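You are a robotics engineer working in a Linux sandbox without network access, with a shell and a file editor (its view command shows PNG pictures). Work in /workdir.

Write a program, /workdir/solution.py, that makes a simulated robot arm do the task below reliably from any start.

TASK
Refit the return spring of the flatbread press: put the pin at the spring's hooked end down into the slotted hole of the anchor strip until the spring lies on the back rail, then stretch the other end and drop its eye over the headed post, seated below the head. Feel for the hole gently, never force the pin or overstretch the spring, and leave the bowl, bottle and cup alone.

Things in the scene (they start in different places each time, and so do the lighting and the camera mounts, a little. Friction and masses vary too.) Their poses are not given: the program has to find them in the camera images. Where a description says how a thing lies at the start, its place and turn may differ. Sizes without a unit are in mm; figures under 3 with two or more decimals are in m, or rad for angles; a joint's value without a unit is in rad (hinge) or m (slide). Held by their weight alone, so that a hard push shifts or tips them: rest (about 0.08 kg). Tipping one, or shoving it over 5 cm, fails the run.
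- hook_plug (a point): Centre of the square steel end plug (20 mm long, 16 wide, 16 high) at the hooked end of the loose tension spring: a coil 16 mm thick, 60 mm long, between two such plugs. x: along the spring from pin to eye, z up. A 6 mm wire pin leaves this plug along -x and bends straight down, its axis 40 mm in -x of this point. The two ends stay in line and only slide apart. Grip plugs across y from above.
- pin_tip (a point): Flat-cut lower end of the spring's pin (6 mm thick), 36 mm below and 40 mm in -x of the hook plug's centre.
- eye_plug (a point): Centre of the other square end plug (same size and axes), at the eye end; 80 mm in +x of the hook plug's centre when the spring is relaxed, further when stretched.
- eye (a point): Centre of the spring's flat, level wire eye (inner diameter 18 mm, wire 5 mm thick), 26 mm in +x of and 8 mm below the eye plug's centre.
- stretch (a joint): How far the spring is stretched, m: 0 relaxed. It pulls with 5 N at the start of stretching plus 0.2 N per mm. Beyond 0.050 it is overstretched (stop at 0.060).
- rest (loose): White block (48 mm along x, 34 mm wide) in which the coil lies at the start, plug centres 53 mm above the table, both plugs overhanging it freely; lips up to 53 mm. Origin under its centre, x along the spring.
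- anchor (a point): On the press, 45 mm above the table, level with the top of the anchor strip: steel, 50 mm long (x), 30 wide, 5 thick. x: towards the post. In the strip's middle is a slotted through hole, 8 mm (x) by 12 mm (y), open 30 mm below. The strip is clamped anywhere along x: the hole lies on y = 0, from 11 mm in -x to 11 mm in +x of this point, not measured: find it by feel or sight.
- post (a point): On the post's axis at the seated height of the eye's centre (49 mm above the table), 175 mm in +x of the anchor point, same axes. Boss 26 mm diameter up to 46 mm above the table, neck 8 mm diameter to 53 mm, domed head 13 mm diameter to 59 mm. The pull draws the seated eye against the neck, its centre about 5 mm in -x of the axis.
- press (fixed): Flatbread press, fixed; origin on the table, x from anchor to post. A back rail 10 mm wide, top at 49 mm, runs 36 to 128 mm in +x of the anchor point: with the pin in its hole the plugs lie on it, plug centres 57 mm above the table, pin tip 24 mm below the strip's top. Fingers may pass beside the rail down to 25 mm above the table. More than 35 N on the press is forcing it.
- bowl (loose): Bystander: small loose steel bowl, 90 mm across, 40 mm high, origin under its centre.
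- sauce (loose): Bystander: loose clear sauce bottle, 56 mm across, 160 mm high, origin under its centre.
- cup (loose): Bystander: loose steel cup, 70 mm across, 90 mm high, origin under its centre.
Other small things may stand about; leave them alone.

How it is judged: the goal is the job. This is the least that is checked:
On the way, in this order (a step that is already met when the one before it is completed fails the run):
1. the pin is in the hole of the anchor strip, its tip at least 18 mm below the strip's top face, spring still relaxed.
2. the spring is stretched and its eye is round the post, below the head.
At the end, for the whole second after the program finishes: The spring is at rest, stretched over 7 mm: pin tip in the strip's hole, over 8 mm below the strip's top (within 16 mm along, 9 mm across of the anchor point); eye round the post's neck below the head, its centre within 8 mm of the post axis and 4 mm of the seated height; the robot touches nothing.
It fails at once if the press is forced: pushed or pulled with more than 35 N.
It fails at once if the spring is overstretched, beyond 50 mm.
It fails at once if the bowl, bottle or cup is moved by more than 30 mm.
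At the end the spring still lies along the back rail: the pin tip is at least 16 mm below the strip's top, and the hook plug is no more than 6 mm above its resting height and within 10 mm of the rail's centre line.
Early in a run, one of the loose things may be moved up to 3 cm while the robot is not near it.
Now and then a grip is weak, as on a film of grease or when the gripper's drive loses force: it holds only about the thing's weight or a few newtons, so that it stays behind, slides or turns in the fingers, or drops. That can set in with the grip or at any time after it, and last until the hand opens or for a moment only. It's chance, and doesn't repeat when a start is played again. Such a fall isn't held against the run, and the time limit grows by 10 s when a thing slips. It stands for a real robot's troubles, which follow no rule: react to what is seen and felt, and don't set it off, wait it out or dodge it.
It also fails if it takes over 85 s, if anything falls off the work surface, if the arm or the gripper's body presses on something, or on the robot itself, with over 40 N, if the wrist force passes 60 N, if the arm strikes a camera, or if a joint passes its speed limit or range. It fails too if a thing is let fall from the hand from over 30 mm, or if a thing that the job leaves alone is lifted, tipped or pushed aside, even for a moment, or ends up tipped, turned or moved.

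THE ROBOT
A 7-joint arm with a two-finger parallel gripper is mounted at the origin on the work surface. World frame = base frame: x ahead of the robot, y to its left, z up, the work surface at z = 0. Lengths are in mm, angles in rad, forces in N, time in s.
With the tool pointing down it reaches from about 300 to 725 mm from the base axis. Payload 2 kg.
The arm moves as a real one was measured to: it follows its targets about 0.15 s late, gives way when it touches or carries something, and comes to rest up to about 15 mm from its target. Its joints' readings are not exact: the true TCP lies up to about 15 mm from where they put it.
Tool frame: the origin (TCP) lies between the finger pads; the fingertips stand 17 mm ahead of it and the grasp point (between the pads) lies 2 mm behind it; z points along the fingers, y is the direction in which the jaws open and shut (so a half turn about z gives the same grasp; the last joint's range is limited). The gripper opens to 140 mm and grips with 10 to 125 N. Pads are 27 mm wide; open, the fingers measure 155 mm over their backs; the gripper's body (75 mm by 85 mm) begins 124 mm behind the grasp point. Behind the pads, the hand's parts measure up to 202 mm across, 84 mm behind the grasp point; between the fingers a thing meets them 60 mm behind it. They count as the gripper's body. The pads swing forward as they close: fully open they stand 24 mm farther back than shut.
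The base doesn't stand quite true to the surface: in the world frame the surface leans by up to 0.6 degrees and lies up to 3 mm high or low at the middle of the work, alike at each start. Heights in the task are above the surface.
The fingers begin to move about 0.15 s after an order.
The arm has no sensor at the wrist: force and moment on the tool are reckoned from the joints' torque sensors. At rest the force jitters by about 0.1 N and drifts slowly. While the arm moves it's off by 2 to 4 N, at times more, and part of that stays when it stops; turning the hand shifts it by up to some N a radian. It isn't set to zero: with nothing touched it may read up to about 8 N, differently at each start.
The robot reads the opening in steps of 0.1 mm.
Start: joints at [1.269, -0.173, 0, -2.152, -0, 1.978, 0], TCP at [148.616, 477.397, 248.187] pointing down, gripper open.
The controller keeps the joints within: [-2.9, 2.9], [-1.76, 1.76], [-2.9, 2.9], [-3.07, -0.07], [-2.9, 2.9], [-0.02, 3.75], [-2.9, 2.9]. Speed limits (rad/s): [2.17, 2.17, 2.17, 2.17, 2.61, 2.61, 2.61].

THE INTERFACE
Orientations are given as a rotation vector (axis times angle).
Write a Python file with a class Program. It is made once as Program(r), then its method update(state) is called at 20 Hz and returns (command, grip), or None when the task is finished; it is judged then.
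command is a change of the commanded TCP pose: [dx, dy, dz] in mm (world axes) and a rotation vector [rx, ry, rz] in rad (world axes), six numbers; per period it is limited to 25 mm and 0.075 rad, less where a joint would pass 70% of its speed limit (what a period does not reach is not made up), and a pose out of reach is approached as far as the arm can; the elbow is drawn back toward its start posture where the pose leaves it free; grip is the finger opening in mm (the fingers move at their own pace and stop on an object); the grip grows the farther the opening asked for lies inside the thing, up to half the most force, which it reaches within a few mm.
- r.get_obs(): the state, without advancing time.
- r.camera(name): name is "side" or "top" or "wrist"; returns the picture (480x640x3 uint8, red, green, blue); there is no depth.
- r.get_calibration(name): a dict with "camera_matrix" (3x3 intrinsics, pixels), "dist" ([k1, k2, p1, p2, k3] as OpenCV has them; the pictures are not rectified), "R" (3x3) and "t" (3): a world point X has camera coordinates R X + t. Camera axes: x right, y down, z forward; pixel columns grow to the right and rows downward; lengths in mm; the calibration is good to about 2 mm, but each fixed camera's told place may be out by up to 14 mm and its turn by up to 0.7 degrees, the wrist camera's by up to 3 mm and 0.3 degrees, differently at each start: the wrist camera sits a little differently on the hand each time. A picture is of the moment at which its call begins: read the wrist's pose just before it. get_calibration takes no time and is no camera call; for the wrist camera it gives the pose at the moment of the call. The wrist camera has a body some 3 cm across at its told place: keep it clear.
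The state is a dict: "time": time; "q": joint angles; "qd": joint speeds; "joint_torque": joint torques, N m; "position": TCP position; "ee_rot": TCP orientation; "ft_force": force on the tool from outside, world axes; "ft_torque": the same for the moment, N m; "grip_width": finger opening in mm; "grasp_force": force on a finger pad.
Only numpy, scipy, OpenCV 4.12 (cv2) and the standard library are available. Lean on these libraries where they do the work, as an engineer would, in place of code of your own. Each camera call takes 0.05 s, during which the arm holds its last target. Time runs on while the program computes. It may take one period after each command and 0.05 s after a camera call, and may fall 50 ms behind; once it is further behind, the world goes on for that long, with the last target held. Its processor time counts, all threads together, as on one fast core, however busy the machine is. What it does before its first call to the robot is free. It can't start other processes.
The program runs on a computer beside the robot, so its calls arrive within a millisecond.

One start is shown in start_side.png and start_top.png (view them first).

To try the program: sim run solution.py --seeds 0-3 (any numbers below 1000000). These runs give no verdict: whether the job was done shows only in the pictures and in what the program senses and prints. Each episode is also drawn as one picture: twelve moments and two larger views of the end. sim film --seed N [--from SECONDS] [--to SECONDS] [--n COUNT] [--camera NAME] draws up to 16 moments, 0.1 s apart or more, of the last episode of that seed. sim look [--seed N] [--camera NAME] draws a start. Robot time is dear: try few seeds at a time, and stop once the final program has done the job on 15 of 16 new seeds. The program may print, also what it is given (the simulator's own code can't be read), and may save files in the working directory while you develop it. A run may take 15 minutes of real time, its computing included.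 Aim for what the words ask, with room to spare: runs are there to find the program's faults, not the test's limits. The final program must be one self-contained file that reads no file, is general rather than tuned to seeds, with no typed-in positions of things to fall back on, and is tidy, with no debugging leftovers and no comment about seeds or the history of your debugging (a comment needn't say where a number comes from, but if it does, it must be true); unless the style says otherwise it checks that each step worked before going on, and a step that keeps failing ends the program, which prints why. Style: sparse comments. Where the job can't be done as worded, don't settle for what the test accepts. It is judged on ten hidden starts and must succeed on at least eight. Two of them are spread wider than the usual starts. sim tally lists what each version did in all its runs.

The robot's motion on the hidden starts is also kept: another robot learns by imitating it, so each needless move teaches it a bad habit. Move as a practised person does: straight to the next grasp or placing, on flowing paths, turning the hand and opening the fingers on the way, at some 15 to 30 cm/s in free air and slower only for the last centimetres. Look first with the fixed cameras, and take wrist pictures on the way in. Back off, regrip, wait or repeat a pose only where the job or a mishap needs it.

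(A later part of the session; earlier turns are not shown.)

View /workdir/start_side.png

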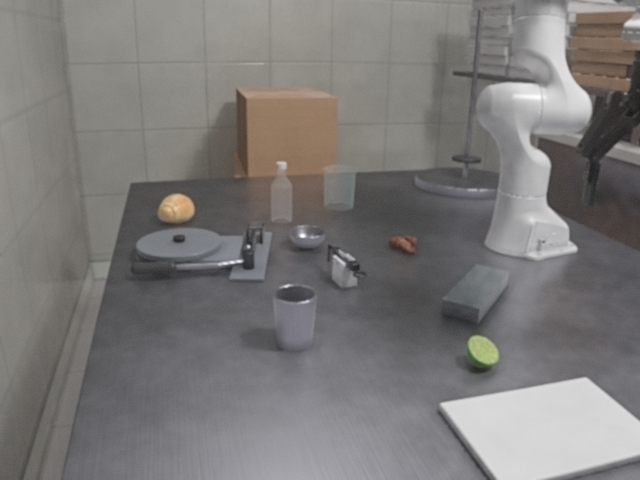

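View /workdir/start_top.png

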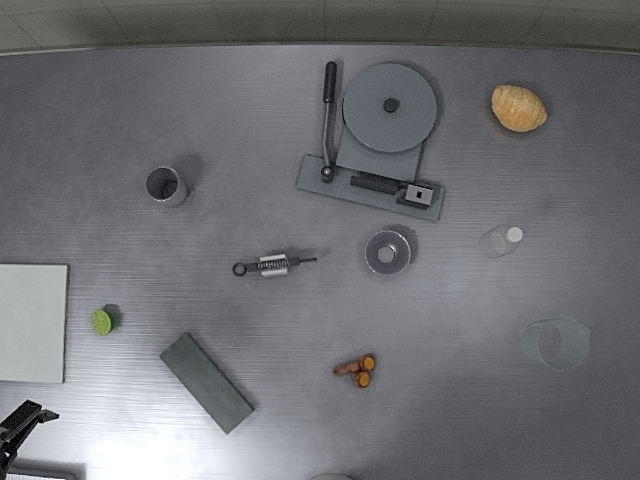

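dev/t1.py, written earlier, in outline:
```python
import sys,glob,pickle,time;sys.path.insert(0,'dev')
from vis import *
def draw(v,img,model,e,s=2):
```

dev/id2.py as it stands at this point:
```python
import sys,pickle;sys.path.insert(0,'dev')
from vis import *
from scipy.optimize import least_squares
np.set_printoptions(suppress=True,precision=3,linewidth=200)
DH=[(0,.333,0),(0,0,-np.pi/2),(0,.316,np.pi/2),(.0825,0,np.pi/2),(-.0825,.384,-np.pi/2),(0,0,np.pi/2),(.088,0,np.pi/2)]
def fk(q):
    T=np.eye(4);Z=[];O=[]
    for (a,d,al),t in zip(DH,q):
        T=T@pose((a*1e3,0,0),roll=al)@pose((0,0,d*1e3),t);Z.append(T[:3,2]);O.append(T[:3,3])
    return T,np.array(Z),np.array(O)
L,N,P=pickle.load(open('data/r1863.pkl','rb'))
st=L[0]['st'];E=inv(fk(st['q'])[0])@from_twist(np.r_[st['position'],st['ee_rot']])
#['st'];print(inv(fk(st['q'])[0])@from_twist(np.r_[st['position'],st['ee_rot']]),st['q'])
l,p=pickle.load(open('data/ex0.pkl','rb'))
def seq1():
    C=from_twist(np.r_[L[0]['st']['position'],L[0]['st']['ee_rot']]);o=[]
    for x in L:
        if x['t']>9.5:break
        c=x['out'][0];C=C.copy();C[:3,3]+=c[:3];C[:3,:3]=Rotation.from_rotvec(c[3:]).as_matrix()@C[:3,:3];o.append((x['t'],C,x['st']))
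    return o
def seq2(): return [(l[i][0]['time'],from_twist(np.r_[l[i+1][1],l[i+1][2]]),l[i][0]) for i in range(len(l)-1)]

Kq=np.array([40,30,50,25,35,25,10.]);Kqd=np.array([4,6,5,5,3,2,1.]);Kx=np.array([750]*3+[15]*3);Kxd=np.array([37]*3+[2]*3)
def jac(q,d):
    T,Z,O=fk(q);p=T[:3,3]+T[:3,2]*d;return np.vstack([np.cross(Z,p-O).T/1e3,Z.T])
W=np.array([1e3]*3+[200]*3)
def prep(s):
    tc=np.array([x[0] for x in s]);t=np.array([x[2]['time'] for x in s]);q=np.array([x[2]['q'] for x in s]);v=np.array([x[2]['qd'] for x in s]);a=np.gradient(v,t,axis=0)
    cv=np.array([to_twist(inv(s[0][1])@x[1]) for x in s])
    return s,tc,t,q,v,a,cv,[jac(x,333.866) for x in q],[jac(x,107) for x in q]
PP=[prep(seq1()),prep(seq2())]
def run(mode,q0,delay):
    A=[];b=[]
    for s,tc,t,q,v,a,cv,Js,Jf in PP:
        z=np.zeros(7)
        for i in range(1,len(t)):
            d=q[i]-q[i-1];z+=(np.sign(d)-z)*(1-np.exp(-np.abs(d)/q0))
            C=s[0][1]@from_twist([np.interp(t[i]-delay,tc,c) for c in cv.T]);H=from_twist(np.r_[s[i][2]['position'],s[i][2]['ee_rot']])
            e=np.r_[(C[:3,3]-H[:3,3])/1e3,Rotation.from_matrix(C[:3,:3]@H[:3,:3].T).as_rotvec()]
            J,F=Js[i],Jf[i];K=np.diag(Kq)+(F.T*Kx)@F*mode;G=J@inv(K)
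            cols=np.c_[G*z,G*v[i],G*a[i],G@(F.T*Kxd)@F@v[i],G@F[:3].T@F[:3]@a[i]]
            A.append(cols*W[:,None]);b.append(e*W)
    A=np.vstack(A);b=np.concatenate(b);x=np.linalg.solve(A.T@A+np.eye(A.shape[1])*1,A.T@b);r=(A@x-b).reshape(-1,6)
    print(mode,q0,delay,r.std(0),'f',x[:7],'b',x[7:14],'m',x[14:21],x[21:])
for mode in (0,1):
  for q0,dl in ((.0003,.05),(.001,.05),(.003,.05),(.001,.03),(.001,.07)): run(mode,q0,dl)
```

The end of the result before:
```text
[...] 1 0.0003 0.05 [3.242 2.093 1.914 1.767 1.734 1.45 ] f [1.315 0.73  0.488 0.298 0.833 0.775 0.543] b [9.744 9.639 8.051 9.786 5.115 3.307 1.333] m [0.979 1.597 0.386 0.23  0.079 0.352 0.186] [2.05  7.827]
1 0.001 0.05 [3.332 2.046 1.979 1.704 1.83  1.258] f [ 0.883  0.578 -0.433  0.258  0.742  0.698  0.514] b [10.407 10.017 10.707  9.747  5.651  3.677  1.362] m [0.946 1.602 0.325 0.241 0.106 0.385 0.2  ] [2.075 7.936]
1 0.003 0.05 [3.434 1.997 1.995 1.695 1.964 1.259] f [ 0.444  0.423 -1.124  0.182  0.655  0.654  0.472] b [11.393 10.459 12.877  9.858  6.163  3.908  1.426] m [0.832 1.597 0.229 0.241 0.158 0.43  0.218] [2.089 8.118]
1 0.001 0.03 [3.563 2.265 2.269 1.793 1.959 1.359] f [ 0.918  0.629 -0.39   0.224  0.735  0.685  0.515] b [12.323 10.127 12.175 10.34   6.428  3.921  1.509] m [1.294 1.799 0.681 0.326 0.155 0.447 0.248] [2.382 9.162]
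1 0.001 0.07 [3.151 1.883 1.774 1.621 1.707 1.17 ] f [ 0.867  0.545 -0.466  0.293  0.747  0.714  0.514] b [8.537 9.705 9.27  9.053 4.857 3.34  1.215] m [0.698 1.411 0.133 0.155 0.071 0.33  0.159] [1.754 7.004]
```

```bash
cd /workdir; python3 - <<'E'
s=open('dev/id2.py').read()
s=s.replace("for s,tc,t,q,v,a,cv,Js,Jf in PP:","for n,(s,tc,t,q,v,a,cv,Js,Jf) in enumerate(PP):")
s=s.replace("G@F[:3].T@F[:3]@a[i]]","G@F[:3].T@F[:3]@a[i],G*(n==0)*.0,G*(n==1)*.0,np.eye(6)[:,:3]*(n==0)/1e3*10,np.eye(6)[:,:3]*(n==1)/1e3*10]")
s=s[:s.index("for mode in")]+'''    return r,b.reshape(-1,6)
for dl in (.07,.1): r,b=run(1,.001,dl)
np.set_printoptions(precision=1)
T=np.r_[PP[0][2][1:],PP[1][2][1:]]
for i in range(0,len(r)-120,5):print('%.2f'%T[i],b[i],r[i])
'''
open('dev/id3.py','w').write(s)
E
python3 dev/id3.py
```

```text
1 0.001 0.07 [2.713 1.667 1.801 1.647 1.676 1.168] f [0.136 0.848 0.159 0.308 0.737 0.668 0.496] b [5.995 8.828 8.339 7.904 5.163 3.202 1.107] m [0.491 1.496 0.186 0.215 0.011 0.313 0.148] [ 1.767  6.212  0.     0.     0.     0.     0.     0.     0.     0.     0.     0.     0.     0.     0.     0.     0.401 -0.155  0.084  0.105 -0.169  0.204]
1 0.001 0.1 [2.502 1.456 1.561 1.535 1.509 1.062] f [0.201 0.792 0.048 0.362 0.744 0.695 0.497] b [3.254 8.433 6.32  6.906 3.965 2.694 0.894] m [ 0.113  1.209 -0.1    0.088 -0.035  0.23   0.087] [ 1.288  4.816  0.     0.     0.     0.     0.     0.     0.     0.     0.     0.     0.     0.     0.     0.     0.385 -0.13   0.106  0.101 -0.154  0.204]
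0.28 [ 0.3 -0.4 -0.1  0.   0.   0.1] [ 3.6 -1.   1.1 -0.1 -0.1 -0.1]
0.53 [ 5.8 -8.5 -1.3  0.4 -0.1  1.9] [ 0.6  2.9 -0.8 -1.1  0.5 -3. ]
0.78 [ 10.7 -20.2   0.8   4.   -2.3   6.8] [ 0.8 -0.6  0.7 -1.6  1.4  0.2]
1.03 [ 11.3 -20.4  -1.9   8.3  -4.8   9.8] [ 1.6 -3.6  2.1 -2.7  0.8  0.3]
1.28 [ 14.5 -18.6  -5.2   9.   -6.1  11.3] [ 3.2 -0.2  1.1 -0.4 -0.   0.3]
1.53 [ 16.4 -18.7  -4.5   7.4  -6.6  12. ] [ 2.9  0.4  0.9 -0.7  0.6  0.3]
1.78 [ 17.5 -18.4  -4.4   4.8  -6.8  12. ] [ 2.8  1.3  0.7 -0.9  1.   0.2]
2.03 [ 19.  -17.2  -5.7   1.6  -6.1  11.2] [0.2 2.  3.3 1.2 0.5 0.3]
2.28 [ 22.  -16.2  -7.3  -3.3  -4.    9.6] [-0.   2.5 -2.   0.8  0.5  0.1]
2.53 [ 21.  -13.2  -6.   -4.8  -1.6   7.3] [ 2.4 -1.9  0.1 -2.7  0.4  0.8]
2.88 [ 16.2  -0.1 -14.6  -0.8   0.5   2.3] [ 1.1 -0.4  3.5 -0.4  2.   0.2]
3.18 [  6.4   3.2 -15.3   2.3  -3.1   0.9] [ 4.8 -0.6  1.2 -0.3  1.9  0.4]
3.53 [ 4.6  4.4 -3.4  4.7 -5.9  1.5] [ 2.  -1.   1.4 -0.2  2.4  0.5]
3.88 [ 2.6  4.6  4.8  5.  -5.5  1.8] [ 3.5 -1.7 -2.6 -1.   2.4  0.7]
4.18 [-0.8  3.9  4.2  4.9 -4.1  1.9] [ 4.1 -0.9 -1.  -0.   0.9  0.7]
4.53 [ 0.2  3.2  2.6  3.9 -3.   1.9] [ 4.5 -1.  -1.1 -0.1  0.7  0.6]
4.78 [ 0.6  2.7  1.9  3.4 -2.5  1.9] [ 4.6 -0.   1.1  0.7 -0.3  0.6]
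5.03 [ 0.9  2.1  0.5  2.7 -1.8  1.8] [ 3.4  0.1  1.5  1.  -0.5  0.7]
5.38 [-0.5  1.5 20.5  2.3 -0.2  1.8] [ 6.3  2.  -9.6  2.5 -3.9  0.9]
5.68 [-0.5 -4.  22.6 -1.1  2.6  1.2] [-1.1  4.  -3.2  4.   2.5  0.9]
6.03 [ 33.4  -2.3 -13.7  -4.1  10.3   1.9] [-2.9 -2.1 -0.1 -1.   0.9  0.4]
6.38 [18.4  2.5 -8.8  0.7  9.5  2.6] [-0.4 -1.2  1.7 -0.6  1.3 -0.4]
6.68 [-3.8  3.4  6.5  4.5  1.7  2.2] [ 1.3 -1.  -2.  -0.6  1.5  0.4]
7.03 [-1.1  2.7  6.   3.9 -4.   2.6] [-6.7 -0.1 -0.5  0.9  5.7 -0.2]
7.38 [12.7  0.6  0.8  1.7 -7.4  3.1] [-4.8  1.5 -0.5  2.2  2.6 -0.7]
7.68 [13.7 -0.4 -0.3  0.1 -6.1  3.5] [-6.5  2.6  2.1  3.5  2.  -0.7]
8.03 [13.1 -2.9 -1.4 -2.  -5.3  3.8] [-5.3  4.4  0.1  4.9  2.6 -1.1]
8.38 [12.8 -3.2 -0.4 -2.6 -5.4  2.9] [-4.6 -1.1 -0.4  0.5  2.4  1.8]
8.68 [12.5 -2.9 -2.2 -2.6 -5.4  1.3] [-4.5 -1.2  0.2  0.7  2.3  3.2]
9.03 [13.3 -2.6 -3.2 -2.7 -5.6 -1. ] [-4.3 -1.2  0.3  0.9  2.5  4.9]
9.38 [12.8 -2.6 -2.8 -2.8 -5.7 -3.3] [-4.5 -1.1  0.5  0.8  2.5  4.7]
0.20 [ 1.  -1.2 -0.2 -0.   0.  -0. ] [-0.  -0.4  2.1 -0.   0.   0.1]
0.45 [ 11.3 -14.2  -0.5   1.   -0.5   1.5] [-3.1  3.   0.1 -0.8  1.6  0.2]
0.70 [ 17.6 -26.6  -0.3   4.2  -2.4   3.5] [-0.4 -0.7  2.2 -1.8 -0.2  0.4]
0.95 [ 23.4 -28.8  -4.    6.9  -4.3   4.5] [ 0.2  0.1  2.5 -1.9  0.4 -0.2]
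1.20 [ 27.3 -27.2  -5.4   5.1  -5.3   5.3] [ 1.7  3.5  1.2 -0.8  0.4 -0.5]
1.45 [ 30.5 -23.1  -6.6  -0.   -4.    5.3] [-1.9  4.1 -0.9  1.3 -0.1 -0.5]
1.70 [ 28.5 -14.   -5.7  -2.   -0.4   4. ] [ 1.2 -4.2  1.1 -5.3 -0.8  1. ]
1.95 [17.9 -4.2 -3.3  0.7 -0.   2.9] [-2.3  0.9  1.3 -0.1  1.8 -0.3]
2.20 [ 7.8  3.5  0.8  2.  -1.4  2.5] [-1.6 -0.1  0.7  1.2  0.5  0.2]
2.50 [ 5.9  2.1  0.7  2.2 -1.3  2.1] [-0.1 -0.7  0.2  0.6 -0.   0.7]
2.75 [ 5.7  2.6 -0.1  2.1 -1.   2.2] [-0.2 -0.6  0.8  0.7 -0.   0.6]
3.00 [ 5.7  2.5 -0.1  2.2 -1.   2.2] [-0.5 -0.7  0.5  0.6  0.2  0.7]
3.25 [ 5.8  2.6  0.   2.3 -1.1  2.2] [-0.7 -0.9  0.7  0.5  0.4  0.7]
3.55 [ 6.   2.8 -6.5  2.4 -1.4  2.2] [-0.7 -1.5  2.9 -0.2  2.4  0.6]
3.80 [  7.    2.9 -20.2   2.8  -3.5   2.2] [ 1.8 -0.6  0.9  0.1  0.9  0.7]
4.05 [ 7.3  3.7 -4.6  3.9 -4.8  2. ] [-0.7 -1.1  0.7 -0.2  2.1  0.7]
4.30 [ 4.8  3.6  2.5  3.9 -4.3  2. ] [-0.1 -1.8 -3.  -0.5  2.2  0.6]
4.55 [ 4.6  3.6  2.5  3.7 -4.2  2.1] [ 0.  -1.6 -2.7 -0.5  2.   0.5]
4.80 [ 4.6  3.4  2.6  3.6 -4.2  2.1] [ 0.  -1.7 -2.5 -0.5  2.   0.3]
5.10 [ 5.2  3.1  3.   3.5 -4.2  2.1] [-0.3 -1.7 -2.9 -0.4  1.8  0.1]
5.35 [15.8 -0.4  7.2  3.  -2.   2.9] [ 1.8 -0.8  0.3  0.1 -3.   1. ]
5.60 [19.4 -2.5  5.3  1.6  6.9  4.1] [ 0.5 -1.6  0.1 -0.9  0.7  0. ]
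5.85 [15.4 -0.4  3.6  2.   8.   4.4] [ 1.8 -1.5  0.6 -0.8  0.7 -0.2]
6.10 [3.2 2.8 1.8 2.6 6.1 3.4] [ 0.6 -1.3  0.4 -0.1  0.1  0.2]
6.35 [-1.4  2.5  2.2  2.6  4.   2.7] [-0.4 -0.6 -0.2  0.6 -0.4  0.5]
6.60 [-1.1  1.5  2.2  1.9  3.7  2.6] [ 0.3 -0.1 -0.6  1.1 -0.3  0.2]
6.85 [-1.1  0.9  2.3  1.3  3.6  2.5] [ 0.3  0.3 -0.7  1.4 -0.4  0.1]
7.15 [-1.2  0.2  1.4  0.7  3.6  2.5] [ 0.6  0.6  0.2  1.8 -0.6  0.1]
7.40 [  0.8  -0.1 -13.8   0.5   1.3   2.4] [-3.6  0.2  2.9  1.3  5.7 -0.2]
7.65 [ 7.   0.9 -9.8  1.2 -5.   2.5] [ 0.6 -0.1  0.1  1.   1.5 -0.2]
7.90 [ 5.2  0.8  3.   1.3 -5.1  2.4] [-0.4  0.  -0.3  1.3  1.8 -0.4]
8.15 [ 4.4  0.4  2.9  0.8 -4.6  2.5] [ 0.5  0.3 -2.6  1.5  1.9 -0.7]
8.40 [ 4.4 -0.1  3.   0.4 -4.7  2.5] [ 0.5  0.7 -2.6  1.8  1.9 -0.8]
8.70 [ 4.4 -0.6  3.  -0.1 -4.7  2.5] [ 0.4  1.  -2.6  2.2  1.9 -0.9]
8.95 [ 7.2  5.9  3.  -0.5 -4.5  1.7] [-1.9 -0.2 -2.4  2.9  1.4  1.7]
9.20 [14.4 14.8 -0.7 -2.9 -2.6 -3.1] [ 0.9  0.2  0.6  4.3 -0.5 -0.5]
9.45 [11.1  5.3 -1.4 -4.6  0.9 -4. ] [ 5.2  0.8 -0.5  3.5 -3.2  0.3]
9.70 [ 1.7 -4.6  2.  -4.6  2.9 -3.7] [ 6.6 -0.4 -0.6  1.7 -5.4  0.5]
9.95 [-0.1 -4.8  1.8 -4.5  2.9 -3.6] [ 0.2  0.2 -0.4  1.  -0.5  0.6]
10.20 [ 0.  -4.8  1.7 -4.5  2.9 -3.6] [-0.1  0.2 -0.3  1.  -0.4  0.6]
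```

```bash
cd /workdir; cat > dev/ex_tail.py <<'E'

import pickle
class Program:
    def __init__(s,r):
        s.r=r;s.g=s.run();s.log=[];s.pics=[];s.grip=140
    def update(s,st):
        s.st=st
        if not s.log: s.C=from_twist(np.r_[st['position'],st['ee_rot']])
        s.log.append((st,s.C[:3,3].copy(),to_twist(s.C)[3:]))
        return next(s.g,None)
    def go(s,T,t,pic=True):
        T=T@FLIP;C=s.C.copy();dr=Rotation.from_matrix(T[:3,:3]@C[:3,:3].T).as_rotvec();dp=T[:3,3]-C[:3,3];n=int(t*20);u0=0
        for i in range(1,n+1):
            u=(1-np.cos(np.pi*i/n))/2;c=np.r_[dp,dr]*(u-u0);u0=u
            s.C[:3,3]+=c[:3];s.C[:3,:3]=Rotation.from_rotvec(c[3:]).as_matrix()@s.C[:3,:3];yield c,s.grip
        for i in range(6): yield np.zeros(6),s.grip
        st=s.r.get_obs();c=s.r.get_calibration('wrist');s.pics.append((st,c,s.r.camera('wrist')))
    def run(s):
        c=s.r.get_calibration('top');v=View(s.r.camera('top'),c);SR=np.vstack([SPRING,REST])
        st=s.r.get_obs();cw=s.r.get_calibration('wrist');s.pics.append((st,cw,s.r.camera('wrist')))
        a=find_from_above(v,SR[::2],SR,(-40,0),53,0)[0];b=find_from_above(v,UPPER_PRESS[::2],PRESS,(85,-60),0,8)[0]
        s.grip=100
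        yield from s.go(a.T@pose((0,0,110)),2.5)
        yield from s.go(a.T@pose((0,0,55)),.7)
        for p,t in (((150,60,190),1.2),((200,0,200),.7),((150,-30,150),.7),((130,0,115),.6),((100,10,115),.6),((110,5,110),.8),((170,0,115),.6),((215,0,130),.6)):
            yield from s.go(b.T@pose(p,pitch=-.08*(p[0]==170)),t)
        k=int(abs(c['t'][0])*1000);print(k);pickle.dump((s.log,s.pics,a.T,b.T,b.slide),open(f'/workdir/data/ex{k}.pkl','wb'))
E
cat dev/vis.py dev/ex_tail.py > dev/ex2.py; sim run dev/ex2.py --seeds 1-2; sim run dev/ex2.py --seeds 6
```

```text
seed 1: ran (13.98 s, 0.08 s of it while the program computed)
  peaks (forces smoothed over 0.04 s; joint_speed as a share of its limit): {'wrist_N': 1.9, 'joint_speed': 0.42}
  printed:
    13002
seed 2: ran (13.98 s, 0.08 s of it while the program computed)
  peaks (forces smoothed over 0.04 s; joint_speed as a share of its limit): {'wrist_N': 1.78, 'joint_speed': 0.39}
  printed:
    49152
seed 1 drawn, picture: /workdir/pics/film_18_1.png
seed 2 drawn, picture: /workdir/pics/film_18_2.png
2 run
seed 6: ran (13.97 s, 0.07 s of it while the program computed)
  peaks (forces smoothed over 0.04 s; joint_speed as a share of its limit): {'wrist_N': 1.75, 'joint_speed': 0.52}
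  printed:
    2588
seed 6 drawn, picture: /workdir/pics/film_19_6.png
1 run
```

```bash
cd /workdir; python3 - <<'E'
s=open('dev/id2.py').read()
s=s.replace("PP=[prep(seq1()),prep(seq2())]","""PP=[]
for k in (0,13002,49152,2588):
    l=pickle.load(open(f'data/ex{k}.pkl','rb'))[0];PP.append(prep(seq2()))""")
s=s.replace("G@F[:3].T@F[:3]@a[i]]","G@F[:3].T@F[:3]@a[i],G@F[2]]")
s=s[:s.index("for mode in")]+'''    return r,b.reshape(-1,6)
run(0,.001,.07)
for q0,dl in ((.0003,.07),(.003,.07),(.001,.05),(.001,.1),(.001,.07)): r,b=run(1,q0,dl)
np.set_printoptions(precision=1)
T=np.concatenate([p[2][1:] for p in PP])
for i in range(len(r)-250,len(r),6):print('%.2f'%T[i],b[i],r[i])
'''
open('dev/id3.py','w').write(s)
E
python3 dev/id3.py
cat > dev/t4.py <<'E'
from t1 import *
D=np.array([1,1,1,57.3,57.3,57.3]);SR=np.vstack([SPRING,REST])
co=lambda T:np.r_[T[:3,3],Rotation.from_matrix(T[:3,:3]).as_euler('ZYX',degrees=True)]
ALL=[]
for k in (13002,49152,2588):
    l,p,S0,P0,h=pickle.load(open(f'data/ex{k}.pkl','rb'));out=[]
    for i,(st,c,im) in enumerate(p):
        v=View(im,c);H=from_twist(np.r_[st['position'],st['ee_rot']])@FLIP;w=st['grip_width'];g=big(im)
        if i==0:
            f,q=v.fit(pad_model(w),Estimate(H,0,spread(1.5,1.5,.002,.003,0)),reaches=(10,6,3,2));M=inv(H)@f.T;print(to_twist(M)[:3],q);continue
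        v.from_world=v.from_world@H@M@inv(H);v.hide(H,finger_hulls(w));s=''
        if i<3:
            T=v.search(SR[::2],[pose((0,0,z))@S0 for z in (-10,0,10)],53,50,2)[0]
            a,q=v.fit(SPRING,Estimate(T,0,spread(10,10,.012,.05,0)));draw(v,g,SPRING,a);print('   S',co(a.T),'%.2f'%q);ALL.append((k,i,'S',v,a))
        else:
            T=v.search(PRESS[::2],[pose((0,0,z))@P0 for z in (-10,0,10)],40,40,2,h)[0]
            b,q=v.fit(PRESS,Estimate(T,h,spread(10,10,.012,.05,2)));draw(v,g,PRESS,b);print(i,co(b.T),'%.1f %.2f'%(b.slide,q));ALL.append((k,i,'P',v,b))
        out.append(g[:,:1000])
    cv2.imwrite(f'/tmp/z{k}.png',np.vstack([np.hstack(out[2:4]),np.hstack([out[6],out[9]])]))
pickle.dump(ALL,open('data/fits.pkl','wb'))
E
python3 dev/t4.py
```

View /tmp/z49152.png

```text
0 0.001 0.07 [2.802 2.282 1.854 2.048 2.207 1.929] f [-0.012  0.028 -0.051  0.03   0.375  0.278  0.145] b [5.644 5.599 7.204 4.509 3.985 4.115 1.461] m [0.49  0.477 0.554 0.338 0.172 0.292 0.084] [-0.086 -0.217  0.075]
1 0.0003 0.07 [2.386 2.15  1.59  1.503 1.435 1.59 ] f [0.452 0.988 0.03  0.698 0.781 0.816 0.496] b [11.571  8.772 10.764  7.983  4.636  2.956  1.235] m [0.439 1.403 0.973 0.27  0.113 0.201 0.148] [1.674 6.244 1.496]
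1 0.003 0.07 [2.774 2.305 1.729 1.528 1.716 1.794] f [ 0.344  0.573 -0.857  0.491  0.573  0.709  0.415] b [11.654 10.034 13.555  8.657  5.707  3.484  1.337] m [0.178 1.401 0.595 0.324 0.18  0.289 0.166] [1.681 6.587 1.456]
1 0.001 0.05 [2.875 2.536 1.902 1.598 1.709 1.944] f [ 0.42   0.788 -0.454  0.56   0.658  0.728  0.453] b [13.915  9.941 14.208  9.108  6.039  3.718  1.402] m [0.47  1.582 1.217 0.417 0.198 0.281 0.198] [1.967 7.244 1.45 ]
1 0.001 0.1 [2.212 1.87  1.43  1.329 1.396 1.388] f [ 0.441  0.74  -0.504  0.61   0.65   0.772  0.444] b [7.756 8.69  9.613 7.156 4.155 2.624 1.125] m [0.074 1.142 0.268 0.121 0.058 0.173 0.09 ] [1.251 5.073 1.548]
1 0.001 0.07 [2.595 2.234 1.69  1.478 1.579 1.697] f [ 0.429  0.768 -0.474  0.58   0.655  0.746  0.449] b [11.451  9.441 12.37   8.327  5.286  3.281  1.291] m [0.311 1.406 0.837 0.299 0.142 0.238 0.155] [1.681 6.376 1.489]
12.08 [10.4 14.3  5.4 -8.   0.2 -4. ] [ 4.3  3.3 -0.3  5.2 -3.8 -2.2]
12.38 [ 1.  -7.7  1.1 -6.4  4.4 -4.2] [-0.8 -0.1 -0.1 -0.9  0.   2.5]
0.28 [ 1.3 -1.9 -0.3  0.  -0.   0.7] [-1.2  2.4  2.1  0.5 -0.2 -0.7]
0.57 [ 14.  -21.9  -0.6   1.7  -0.9   9.1] [-3.5  4.  -0.1  0.3  2.3  0.3]
0.88 [ 18.3 -33.2  -2.3   5.1  -2.9  17. ] [-0.7  0.1  2.2 -0.7  0.3  0.9]
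1.18 [ 24.4 -34.8  -5.6   7.7  -4.8  22.5] [2.2 1.  1.9 0.3 0.6 0.9]
1.48 [ 28.  -34.7  -6.5   6.   -5.9  25.4] [3.2 2.3 1.  1.  0.5 1. ]
1.77 [ 31.8 -32.8  -7.6   1.1  -5.2  24.7] [-2.3  5.  -1.5  3.7 -0.6  1.6]
2.08 [ 33.7 -28.9  -7.2  -4.3  -1.8  20.3] [ 1.7 -2.6 -0.  -4.9 -0.6  2.7]
2.38 [ 25.4 -17.4  -6.   -1.9  -0.4  13.2] [-2.7  1.2  1.  -1.6  2.6  0.7]
2.67 [13.5 -2.7 -1.5  0.1 -2.2  5.8] [-2.8 -0.5  0.9 -0.   1.8 -0.1]
2.98 [ 7.8  0.6  1.2  1.7 -3.2  2.2] [-1.7 -0.8  0.3  0.1  0.2  0.4]
3.33 [  8.4   1.2 -16.    1.3  -3.8   2.2] [ 0.2 -2.1  3.7 -0.7  2.5  0. ]
3.62 [  9.5   1.2 -13.2   2.1  -5.6   2. ] [-0.6 -1.  -0.2 -0.3  1.7  0.2]
3.92 [ 7.6  2.5  2.   3.2 -6.1  1.9] [-2.8 -1.1 -0.9  0.1  1.9  0.2]
4.28 [10.8 11.6  6.8  2.7 -5.7 -5.7] [-3.1 -3.7 -6.3  0.7  1.7  8.6]
4.58 [ 10.7  27.5  15.8   1.6   1.5 -29.4] [ 2.3 -4.1 -2.5  0.1 -1.3 -1. ]
4.88 [ 12.5  26.7  10.5   0.2   6.2 -34.6] [ 1.6 -4.  -0.9  1.   1.1 -3. ]
5.17 [  6.5  12.4   5.2  -0.2   6.4 -22.3] [ 1.2 -2.  -0.2  0.7  1.  -2.5]
5.47 [-1.7  0.8  1.7  0.7  4.4 -6.6] [-1.8 -0.6 -0.6  0.2 -0.3  0.6]
5.83 [ 7.9  8.2  3.2  0.5  4.  -5. ] [-2.3 -2.   0.4  0.3 -0.8  0.7]
6.12 [21.3 14.2  0.1 -0.3  6.9 -5.2] [ 4.1 -0.6  1.3 -1.   0.5  0.8]
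6.42 [ 1.3  1.9  2.6  0.8  5.8 -5.1] [-0.1 -1.2 -0.2 -0.5  0.5  0.9]
6.78 [-1.2 -0.3  0.5  0.8  3.6 -4.6] [-0.5  1.8  0.7  0.5 -0.2  0.7]
7.08 [ 10.9 -12.4 -15.2   1.6   0.5  -0.2] [-9.2 -0.5  1.9 -1.1  7.3 -8.2]
7.38 [11.4  2.8 -1.9  3.6 -3.6  3.2] [-2.4 -0.9 -0.9  0.7  0.9 -0.5]
7.67 [ 6.9  2.8  2.1  2.5 -2.8  2.2] [ 0.6  0.4 -1.3  0.4  0.   1.4]
8.03 [ -5.6  -3.7 -11.    2.1  -3.7   2.7] [ 3.1  1.6 -1.4  1.1  1.9 -1. ]
8.32 [-6.3 -1.1  2.8  2.3 -6.8  3.5] [-0.7  1.2 -1.7  2.2  1.1 -0.9]
8.62 [ 1.4 -0.4  2.7  1.  -5.4  3.3] [ 0.6  2.7 -0.7  2.4  1.7 -0.4]
8.97 [ -2.5 -10.    3.7   0.5  -5.5   3.7] [ 0.6  3.8 -1.4  2.9  1.9 -0.8]
9.28 [-1.9 -3.4  3.8  0.1 -6.1  4.2] [-0.5  1.9 -0.9  3.2  1.7 -1.6]
9.57 [ 2.2 -1.6  2.5 -0.5 -5.6  3.5] [ 0.5  3.1 -1.5  2.9  1.9 -0.2]
9.93 [ 3.7 -0.   1.5 -0.9 -5.5  3.3] [-1.5  2.8  0.3  3.4  1.8 -0.2]
10.22 [ 6.8 -0.3 -1.4 -1.5 -5.1  1.7] [-4.   2.7  3.1  3.9  1.3  1.4]
10.53 [ 7.3 -2.1 -0.7 -1.8 -4.8  0.7] [-2.3  1.1  0.3  2.1  1.2  2.3]
10.88 [ 7.6  1.5  0.  -0.9 -4.8  0.5] [-2.5 -2.8 -0.1  0.2  1.1  2.4]
11.18 [12.5 22.6  1.9  6.9 -3.8 -3.6] [-2.1 -1.5  0.3  0.3  0.5  4.4]
11.47 [ 9.8  4.9 -0.3  2.9 -2.5 -5.4] [-1.5 -2.9 -0.1  0.1  0.7  0.5]
11.82 [ 8.3  6.1  1.7  1.4 -2.5 -5.1] [-1.4 -3.  -0.6  0.8  0.2  1. ]
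12.12 [ 5.8 14.2  4.8 -9.6  0.9 -3.9] [ 9.   1.9 -1.   2.2 -6.1 -0.4]
12.43 [ 3.8 -9.5  0.3 -6.8  2.9 -4.3] [-0.5 -0.4 -0.3  0.1 -0.1  2.2]
[ 1.17 -2.17  0.35] 0.8182281610838454
   S [ 460.92 -183.5    57.47   87.19    0.11   -0.33] 0.85
   S [ 460.03 -181.36   57.26   87.47   -0.16   -0.38] 0.87
3 [557.04 -36.63   6.83 105.35   0.64   0.27] -5.6 0.80
4 [556.62 -35.82  12.15 105.61  -0.79   0.03] -4.7 0.59
5 [556.65 -36.93  10.76 105.66   1.33  -0.64] -4.7 0.70
6 [554.97 -35.27   6.3  105.7    0.09   0.36] -4.8 0.74
7 [554.13 -36.25   6.92 105.54   0.64   0.9 ] -4.8 0.74
8 [554.42 -35.82   6.96 105.61   0.52   0.64] -4.9 0.70
9 [554.69 -35.17   5.56 105.64  -0.3    0.47] -4.7 0.72
10 [556.54 -33.07   4.98 105.89  -0.38   0.57] -4.7 0.66
[ 1.88  0.8  -0.43] 0.9351348884980221
   S [563.21 -63.25  58.07  83.79  -0.02  -0.47] 0.94
   S [562.61 -61.35  58.12  83.97   0.03  -0.58] 0.95
3 [ 613.38 -233.91    6.43   76.23    0.36    0.29] 1.9 0.79
4 [ 614.18 -233.68    7.16   75.99   -0.26   -0.75] 1.8 0.67
5 [ 613.18 -233.98    6.06   76.03    1.33   -0.86] 1.4 0.79
6 [ 612.48 -232.5     5.42   76.17    1.25   -0.18] 1.5 0.78
7 [ 611.64 -232.56    5.41   76.06    1.4     0.32] 1.2 0.81
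8 [ 612.   -232.38    5.29   76.09    1.28    0.14] 1.6 0.84
9 [ 612.97 -231.66    3.92   76.14    1.05    0.07] 1.8 0.81
10 [ 614.99 -230.45   -2.38   76.14    0.83    0.2 ] 1.8 0.81
[0.39 1.02 2.32] 0.883037345974202
   S [523.9  -45.65  57.22 125.29   0.19  -0.45] 0.87
   S [522.86 -43.78  57.56 125.48   0.29  -0.54] 0.87
3 [649.14 -21.25   9.95  85.64   0.44   0.18] 10.7 0.78
4 [650.3  -21.63   6.51  85.65   0.55  -0.29] 10.4 0.62
5 [648.69 -22.35  10.06  85.6    1.49  -0.79] 10.7 0.72
6 [647.41 -21.12   9.12  85.61   0.91  -0.14] 11.0 0.72
7 [647.77 -19.94   5.25  85.81  -0.36  -0.12] 10.2 0.79
8 [647.63 -20.87   7.32  85.76  -0.29  -0.4 ] 11.6 0.76
9 [648.12 -19.1    4.16  85.71  -0.47  -0.16] 9.5 0.77
10 [648.61 -19.55   6.34  85.46   1.18  -0.09] 10.4 0.78
```

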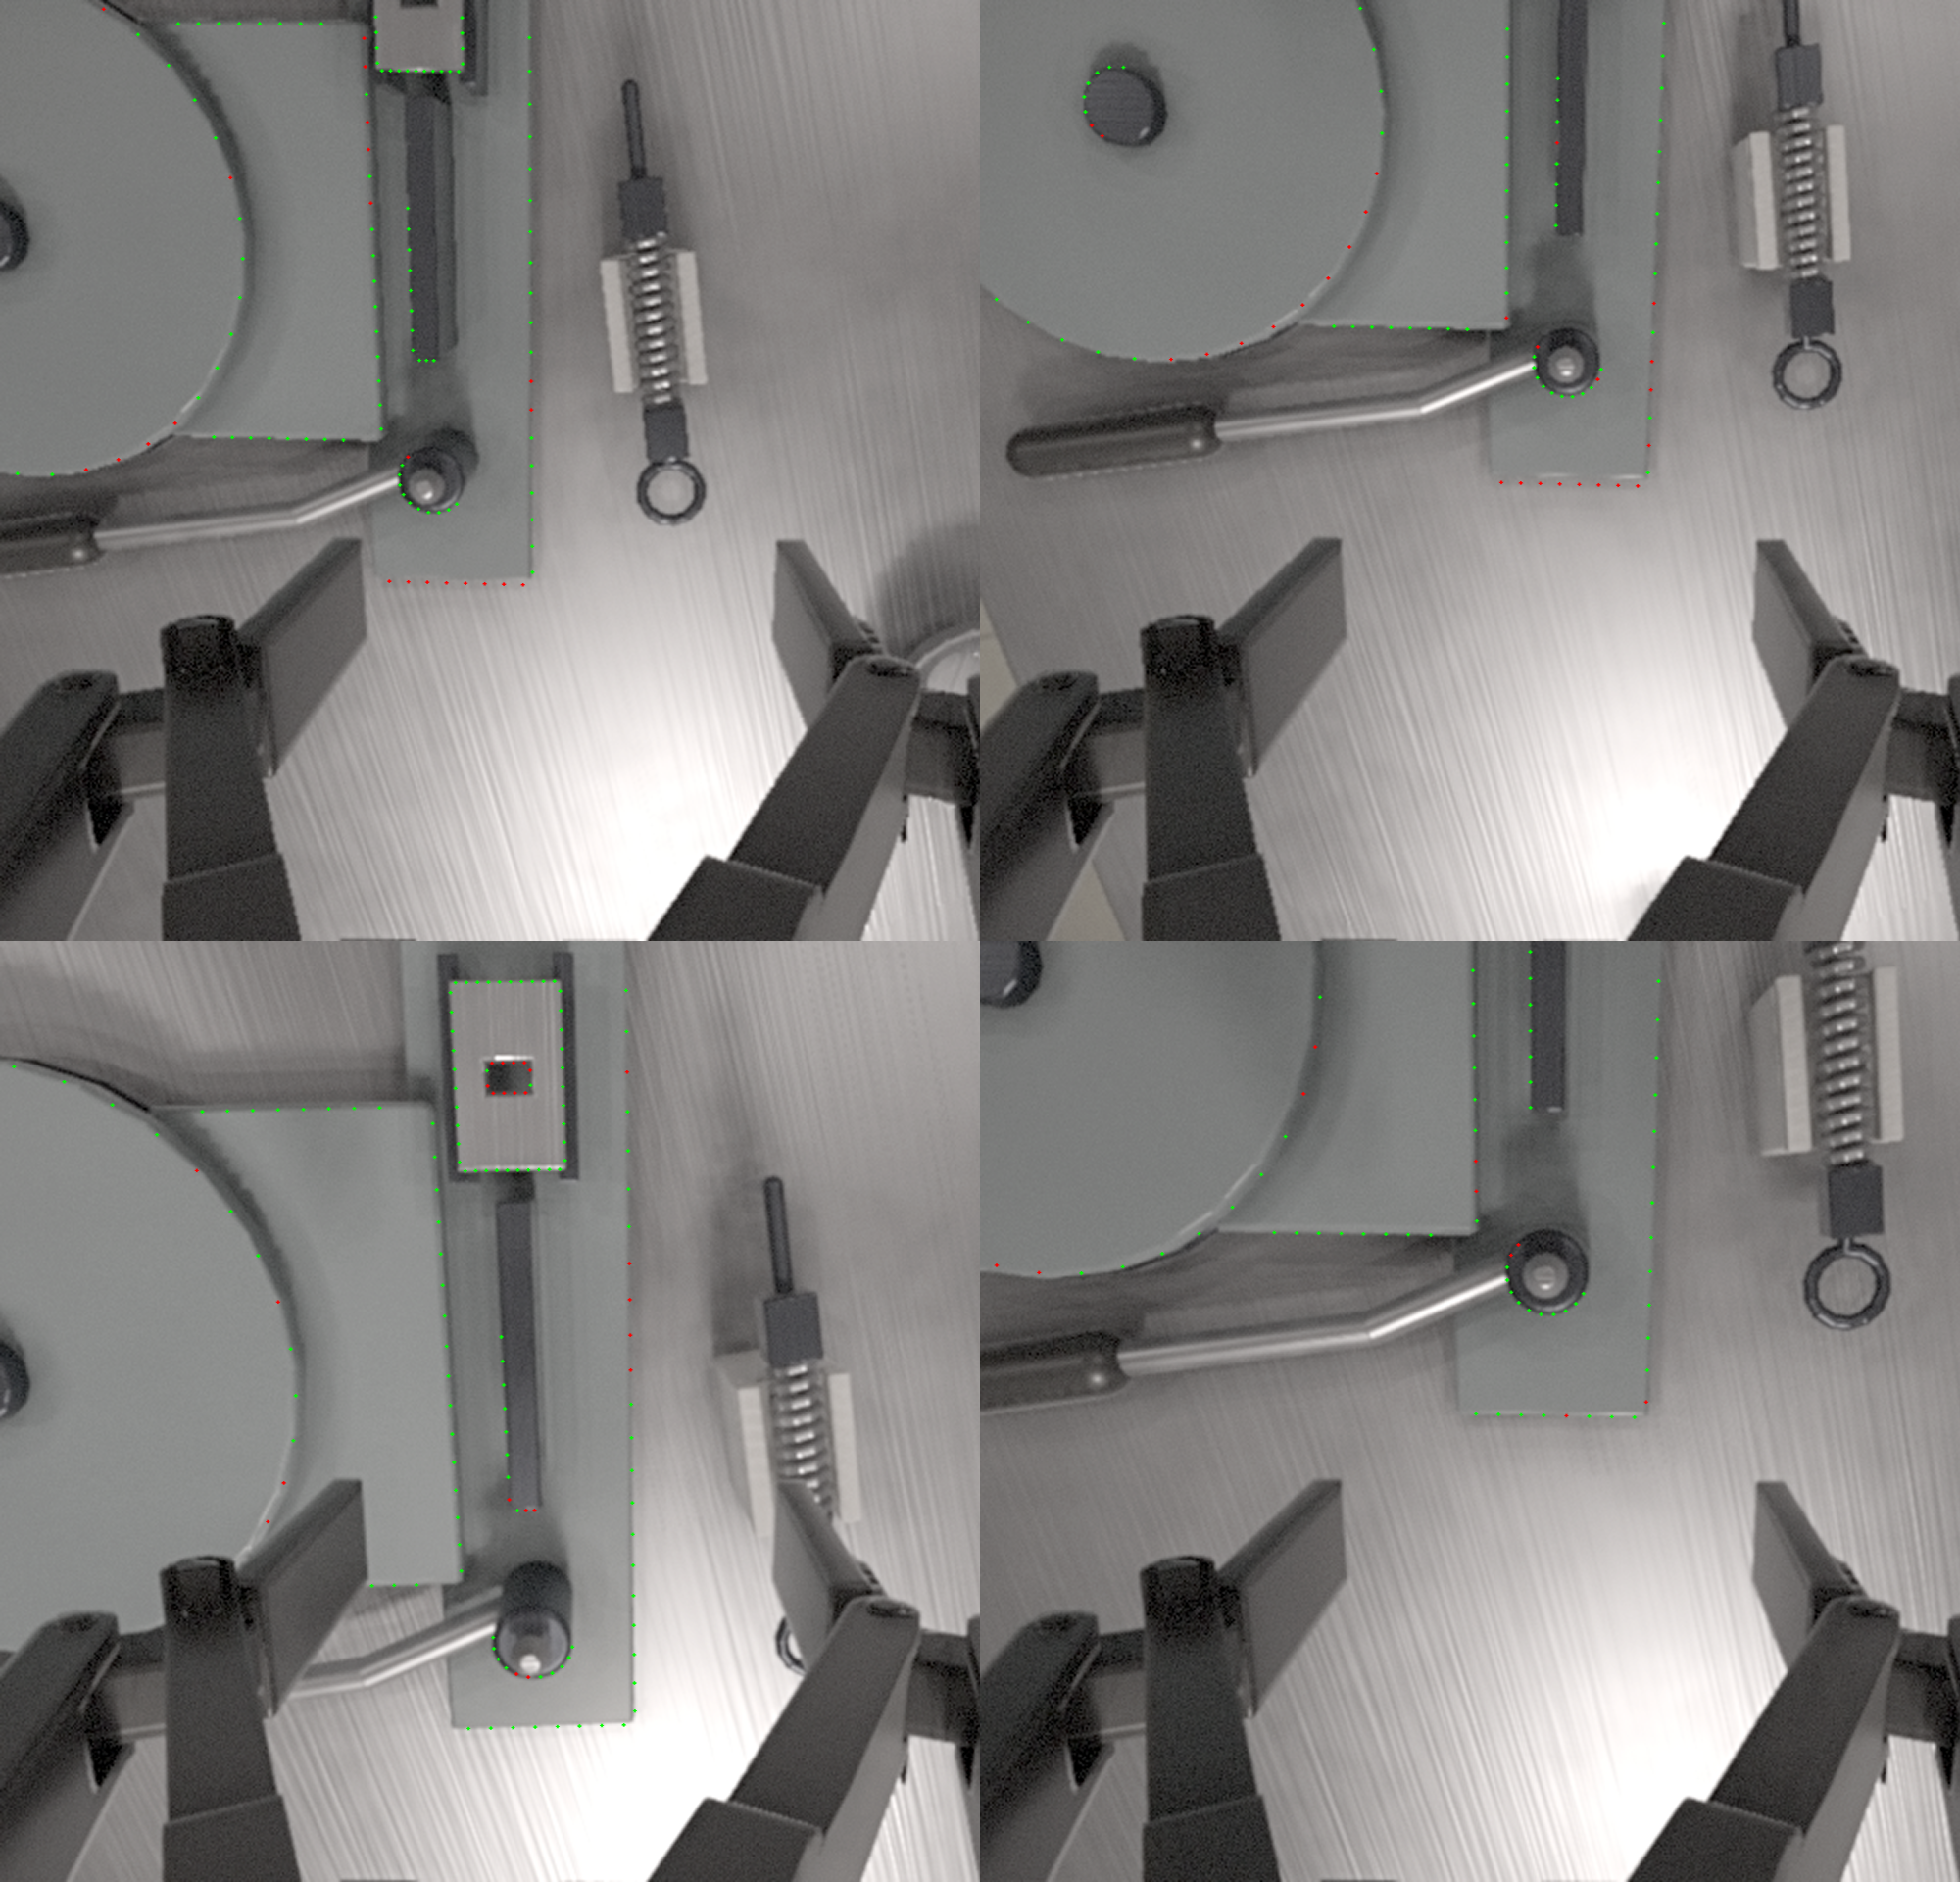

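```bash
cd /workdir; cat > dev/t5.py <<'E'
from t1 import *
from scipy.optimize import least_squares
ALL=[a for a in pickle.load(open('data/fits.pkl','rb')) if a[2]=='P']
G=dict(sx=25,sy=15,hx=4.4,hy=6.4,rw=5,br=13,kx=85,ky=-163,kz=50,kr=13,dx=85,dy=-163,dz=40,dr=93,pw=34,pz=8,x0=-58,x1=231,ay=-26,a0=7,a1=165,az=22)
def groups(g):
    g=type('g',(),g)
    return dict(strip=rectangle((-g.sx,g.sx), (-g.sy,g.sy), 45, 10, 10, BRIGHT, slide=1),hole=rectangle((-g.hx,g.hx), (-g.hy,g.hy), 45, 2, 4, DARK, slide=1),
    rail=np.vstack([line((45, -g.rw, 49), (128, -g.rw, 49), 8, DARK, wall=HIDDEN),line((128, g.rw, 49), (45, g.rw, 49), 8, DARK, wall=HIDDEN)]),
    railend=line((128, -4, 49), (128, 4, 49), 3, DARK, wall=HIDDEN),boss=arc((175, 0, 46), g.br, 20, DARK, wall=HIDDEN),
    knob=arc((g.kx,g.ky,g.kz), g.kr, 16, DARK, wall=HIDDEN),disc=arc((g.dx,g.dy,g.dz), g.dr, 60, BRIGHT),
    side=line((g.x1,g.pw,g.pz), (g.x0,g.pw,g.pz), 24, EITHER),end0=line((g.x0,30,g.pz), (g.x0,-30,g.pz), 8, EITHER),end1=line((g.x1,-30,g.pz), (g.x1,30,g.pz), 8, EITHER),
    plat=line((g.a1,g.ay,g.az), (g.a0,g.ay,g.az), 16, BRIGHT),plat0=line((g.a0, -38, g.az), (g.a0, -100, g.az), 8, BRIGHT),plat1=line((g.a1, -100, g.az), (g.a1, -38, g.az), 8, BRIGHT))
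mod=lambda g:np.vstack(list(groups(g).values()))
lab=np.concatenate([[k]*len(v) for k,v in groups(G).items()])
keys=sorted({a[0] for a in ALL});T0={k:[a[4] for a in ALL if a[0]==k][4] for k in keys}
g0=np.array(list(G.values()),float);n=len(g0)
x=np.r_[g0,np.zeros(7*3+6*len(ALL))];SC=np.array([1,1,1,.01,.01,.01])
def pos(x,j):
    k=ALL[j][0];u=x[n+7*keys.index(k):][:7];d=x[n+21+6*j:][:6]
    return T0[k].T@pose((100,0,45))@from_twist(u[:6]*SC)@from_twist(d*SC)@pose((-100,0,-45)),T0[k].slide+u[6]
def uvs(x,j,m):
    v=ALL[j][3];T,h=pos(x,j);return v.pixels(apply(v.from_world@T,v.outline(m,T,h)[0]))
for reach in (6,4,3,2,2):
    m=mod(dict(zip(G,x[:n])));O=[]
    for j,a in enumerate(ALL):
        v=a[3];T,h=pos(x,j);off,w,_,_=v.edges(m,T,h,reach);uv=uvs(x,j,m);m2=m.copy();m2[:,:3]+=m[:,3:6];nr=unit(uvs(x,j,m2)-uv)[:,::-1]*[-1,1];O.append((uv+nr*off[:,None],nr,np.sqrt(w)))
    def res(x):
        m=mod(dict(zip(G,x[:n])))
        return np.r_[np.concatenate([((uvs(x,j,m)-p)*nr).sum(1)*w for j,(p,nr,w) in enumerate(O)]),(x[:n]-g0)/10]
    for it in range(3):
        r=res(x);J=np.array([(res(x+1e-3*e)-r)/1e-3 for e in np.eye(len(x))]).T if it==0 else J
        w=1/(1+(r/(reach/4))**2);Pn=np.r_[np.zeros(n+21),np.tile(1/np.array([1,1,.7,.2,.2,.2])**2,len(ALL))]*2
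        H=(J.T*w)@J+np.diag(Pn+1e-6);x=x-np.linalg.solve(H,(J.T*w)@r+Pn*x)
sd=np.sqrt(np.diag(inv(H)))
print(' '.join('%s=%.2f(%.2f)'%t for t in zip(G,x,sd)))
r=res(x)[:-n].reshape(len(ALL),-1);W=np.array([o[2] for o in O])
for k in groups(G):
    s=lab==k;mm=[np.mean((r[j,s]/(W[j,s]+1e-9))[W[j,s]>.7]) for j in range(len(ALL)) if (W[j,s]>.7).sum()>2];print(k,len(mm),'%.2f'%np.std(mm),'%.2f'%np.mean(np.abs(r[:,s][W[:,s]>.7])))
for j,a in enumerate(ALL):
    T,h=pos(x,j);print(a[0],a[1],apply(T,[100,0,45]),Rotation.from_matrix(T[:3,:3]).as_euler('ZYX',degrees=True),round(h,2))
E
time python3 dev/t5.py
```

```text
sx=25.22(0.10) sy=15.34(0.07) hx=4.68(0.07) hy=6.55(0.11) rw=5.02(0.07) br=13.05(0.09) kx=85.18(0.29) ky=-163.40(1.31) kz=52.65(2.51) kr=13.44(0.27) dx=85.32(0.21) dy=-165.48(0.49) dz=36.02(0.76) dr=94.43(0.27) pw=34.36(0.19) pz=6.13(0.67) x0=-58.00(10.00) x1=230.75(0.35) ay=-26.08(0.17) a0=6.51(0.43) a1=165.59(0.20) az=19.06(0.62)
strip 15 0.12 0.19
hole 11 0.31 0.31
rail 21 0.34 0.30
railend 15 0.44 0.37
boss 24 0.19 0.27
knob 6 0.38 0.40
disc 24 0.18 0.50
side 24 0.30 0.44
end0 0 nan nan
end1 21 0.30 0.32
plat 24 0.23 0.43
plat0 14 0.43 0.38
plat1 18 0.50 0.45
13002 3 [530.54  59.84  52.25] [105.6    0.05   0.02] -4.85
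13002 4 [530.75  60.38  52.09] [105.6    0.05   0.02] -4.85
13002 5 [529.31  60.3   51.57] [105.62   0.07   0.04] -4.85
13002 6 [528.28  61.05  51.52] [105.66   0.05   0.03] -4.85
13002 7 [527.91  60.5   51.21] [105.64   0.06   0.05] -4.85
13002 8 [527.99  60.76  51.36] [105.65   0.05   0.04] -4.85
13002 9 [528.26  60.92  51.75] [105.66   0.05   0.03] -4.85
13002 10 [529.37  62.66  52.05] [105.65   0.03   0.03] -4.85
49152 3 [ 637.97 -136.55   49.21] [76.09  0.27 -0.44] 1.51
49152 4 [ 638.25 -136.62   48.96] [76.02  0.26 -0.47] 1.51
49152 5 [ 636.73 -136.32   48.71] [76.01  0.27 -0.44] 1.51
49152 6 [ 636.45 -134.85   48.65] [76.07  0.27 -0.43] 1.51
49152 7 [ 636.16 -135.     48.31] [76.11  0.27 -0.43] 1.51
49152 8 [ 636.34 -134.74   48.41] [76.1   0.27 -0.43] 1.51
49152 9 [ 636.75 -134.6    48.81] [76.07  0.24 -0.44] 1.51
49152 10 [ 638.3  -133.89   48.89] [76.08  0.24 -0.46] 1.51
2588 3 [657.93  79.16  50.72] [85.68 -0.03 -0.71] 9.64
2588 4 [657.74  78.6   50.17] [85.64 -0.02 -0.7 ] 9.64
2588 5 [656.01  78.72  49.79] [85.61 -0.02 -0.68] 9.64
2588 6 [655.4   80.09  49.94] [85.69 -0.04 -0.7 ] 9.64
2588 7 [655.23  80.09  49.96] [85.72 -0.05 -0.7 ] 9.64
2588 8 [655.29  80.26  50.04] [85.71 -0.06 -0.7 ] 9.64
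2588 9 [655.47  80.11  50.34] [85.69 -0.05 -0.7 ] 9.64
2588 10 [656.45  80.56  50.32] [85.66 -0.04 -0.71] 9.64
numpy/_core/_methods.py:222: RuntimeWarning: Degrees of freedom <= 0 for slice
  ret = _var(a, axis=axis, dtype=dtype, out=out, ddof=ddof,
numpy/_core/_methods.py:180: RuntimeWarning: invalid value encountered in divide
  arrmean = um.true_divide(arrmean, div, out=arrmean,
numpy/_core/_methods.py:214: RuntimeWarning: invalid value encountered in scalar divide
  ret = ret.dtype.type(ret / rcount)
numpy/_core/fromnumeric.py:3860: RuntimeWarning: Mean of empty slice.
  return _methods._mean(a, axis=axis, dtype=dtype,
numpy/_core/_methods.py:144: RuntimeWarning: invalid value encountered in scalar divide
  ret = ret.dtype.type(ret / rcount)

real	0m3.992s
user	0m6.299s
sys	0m0.068s
```

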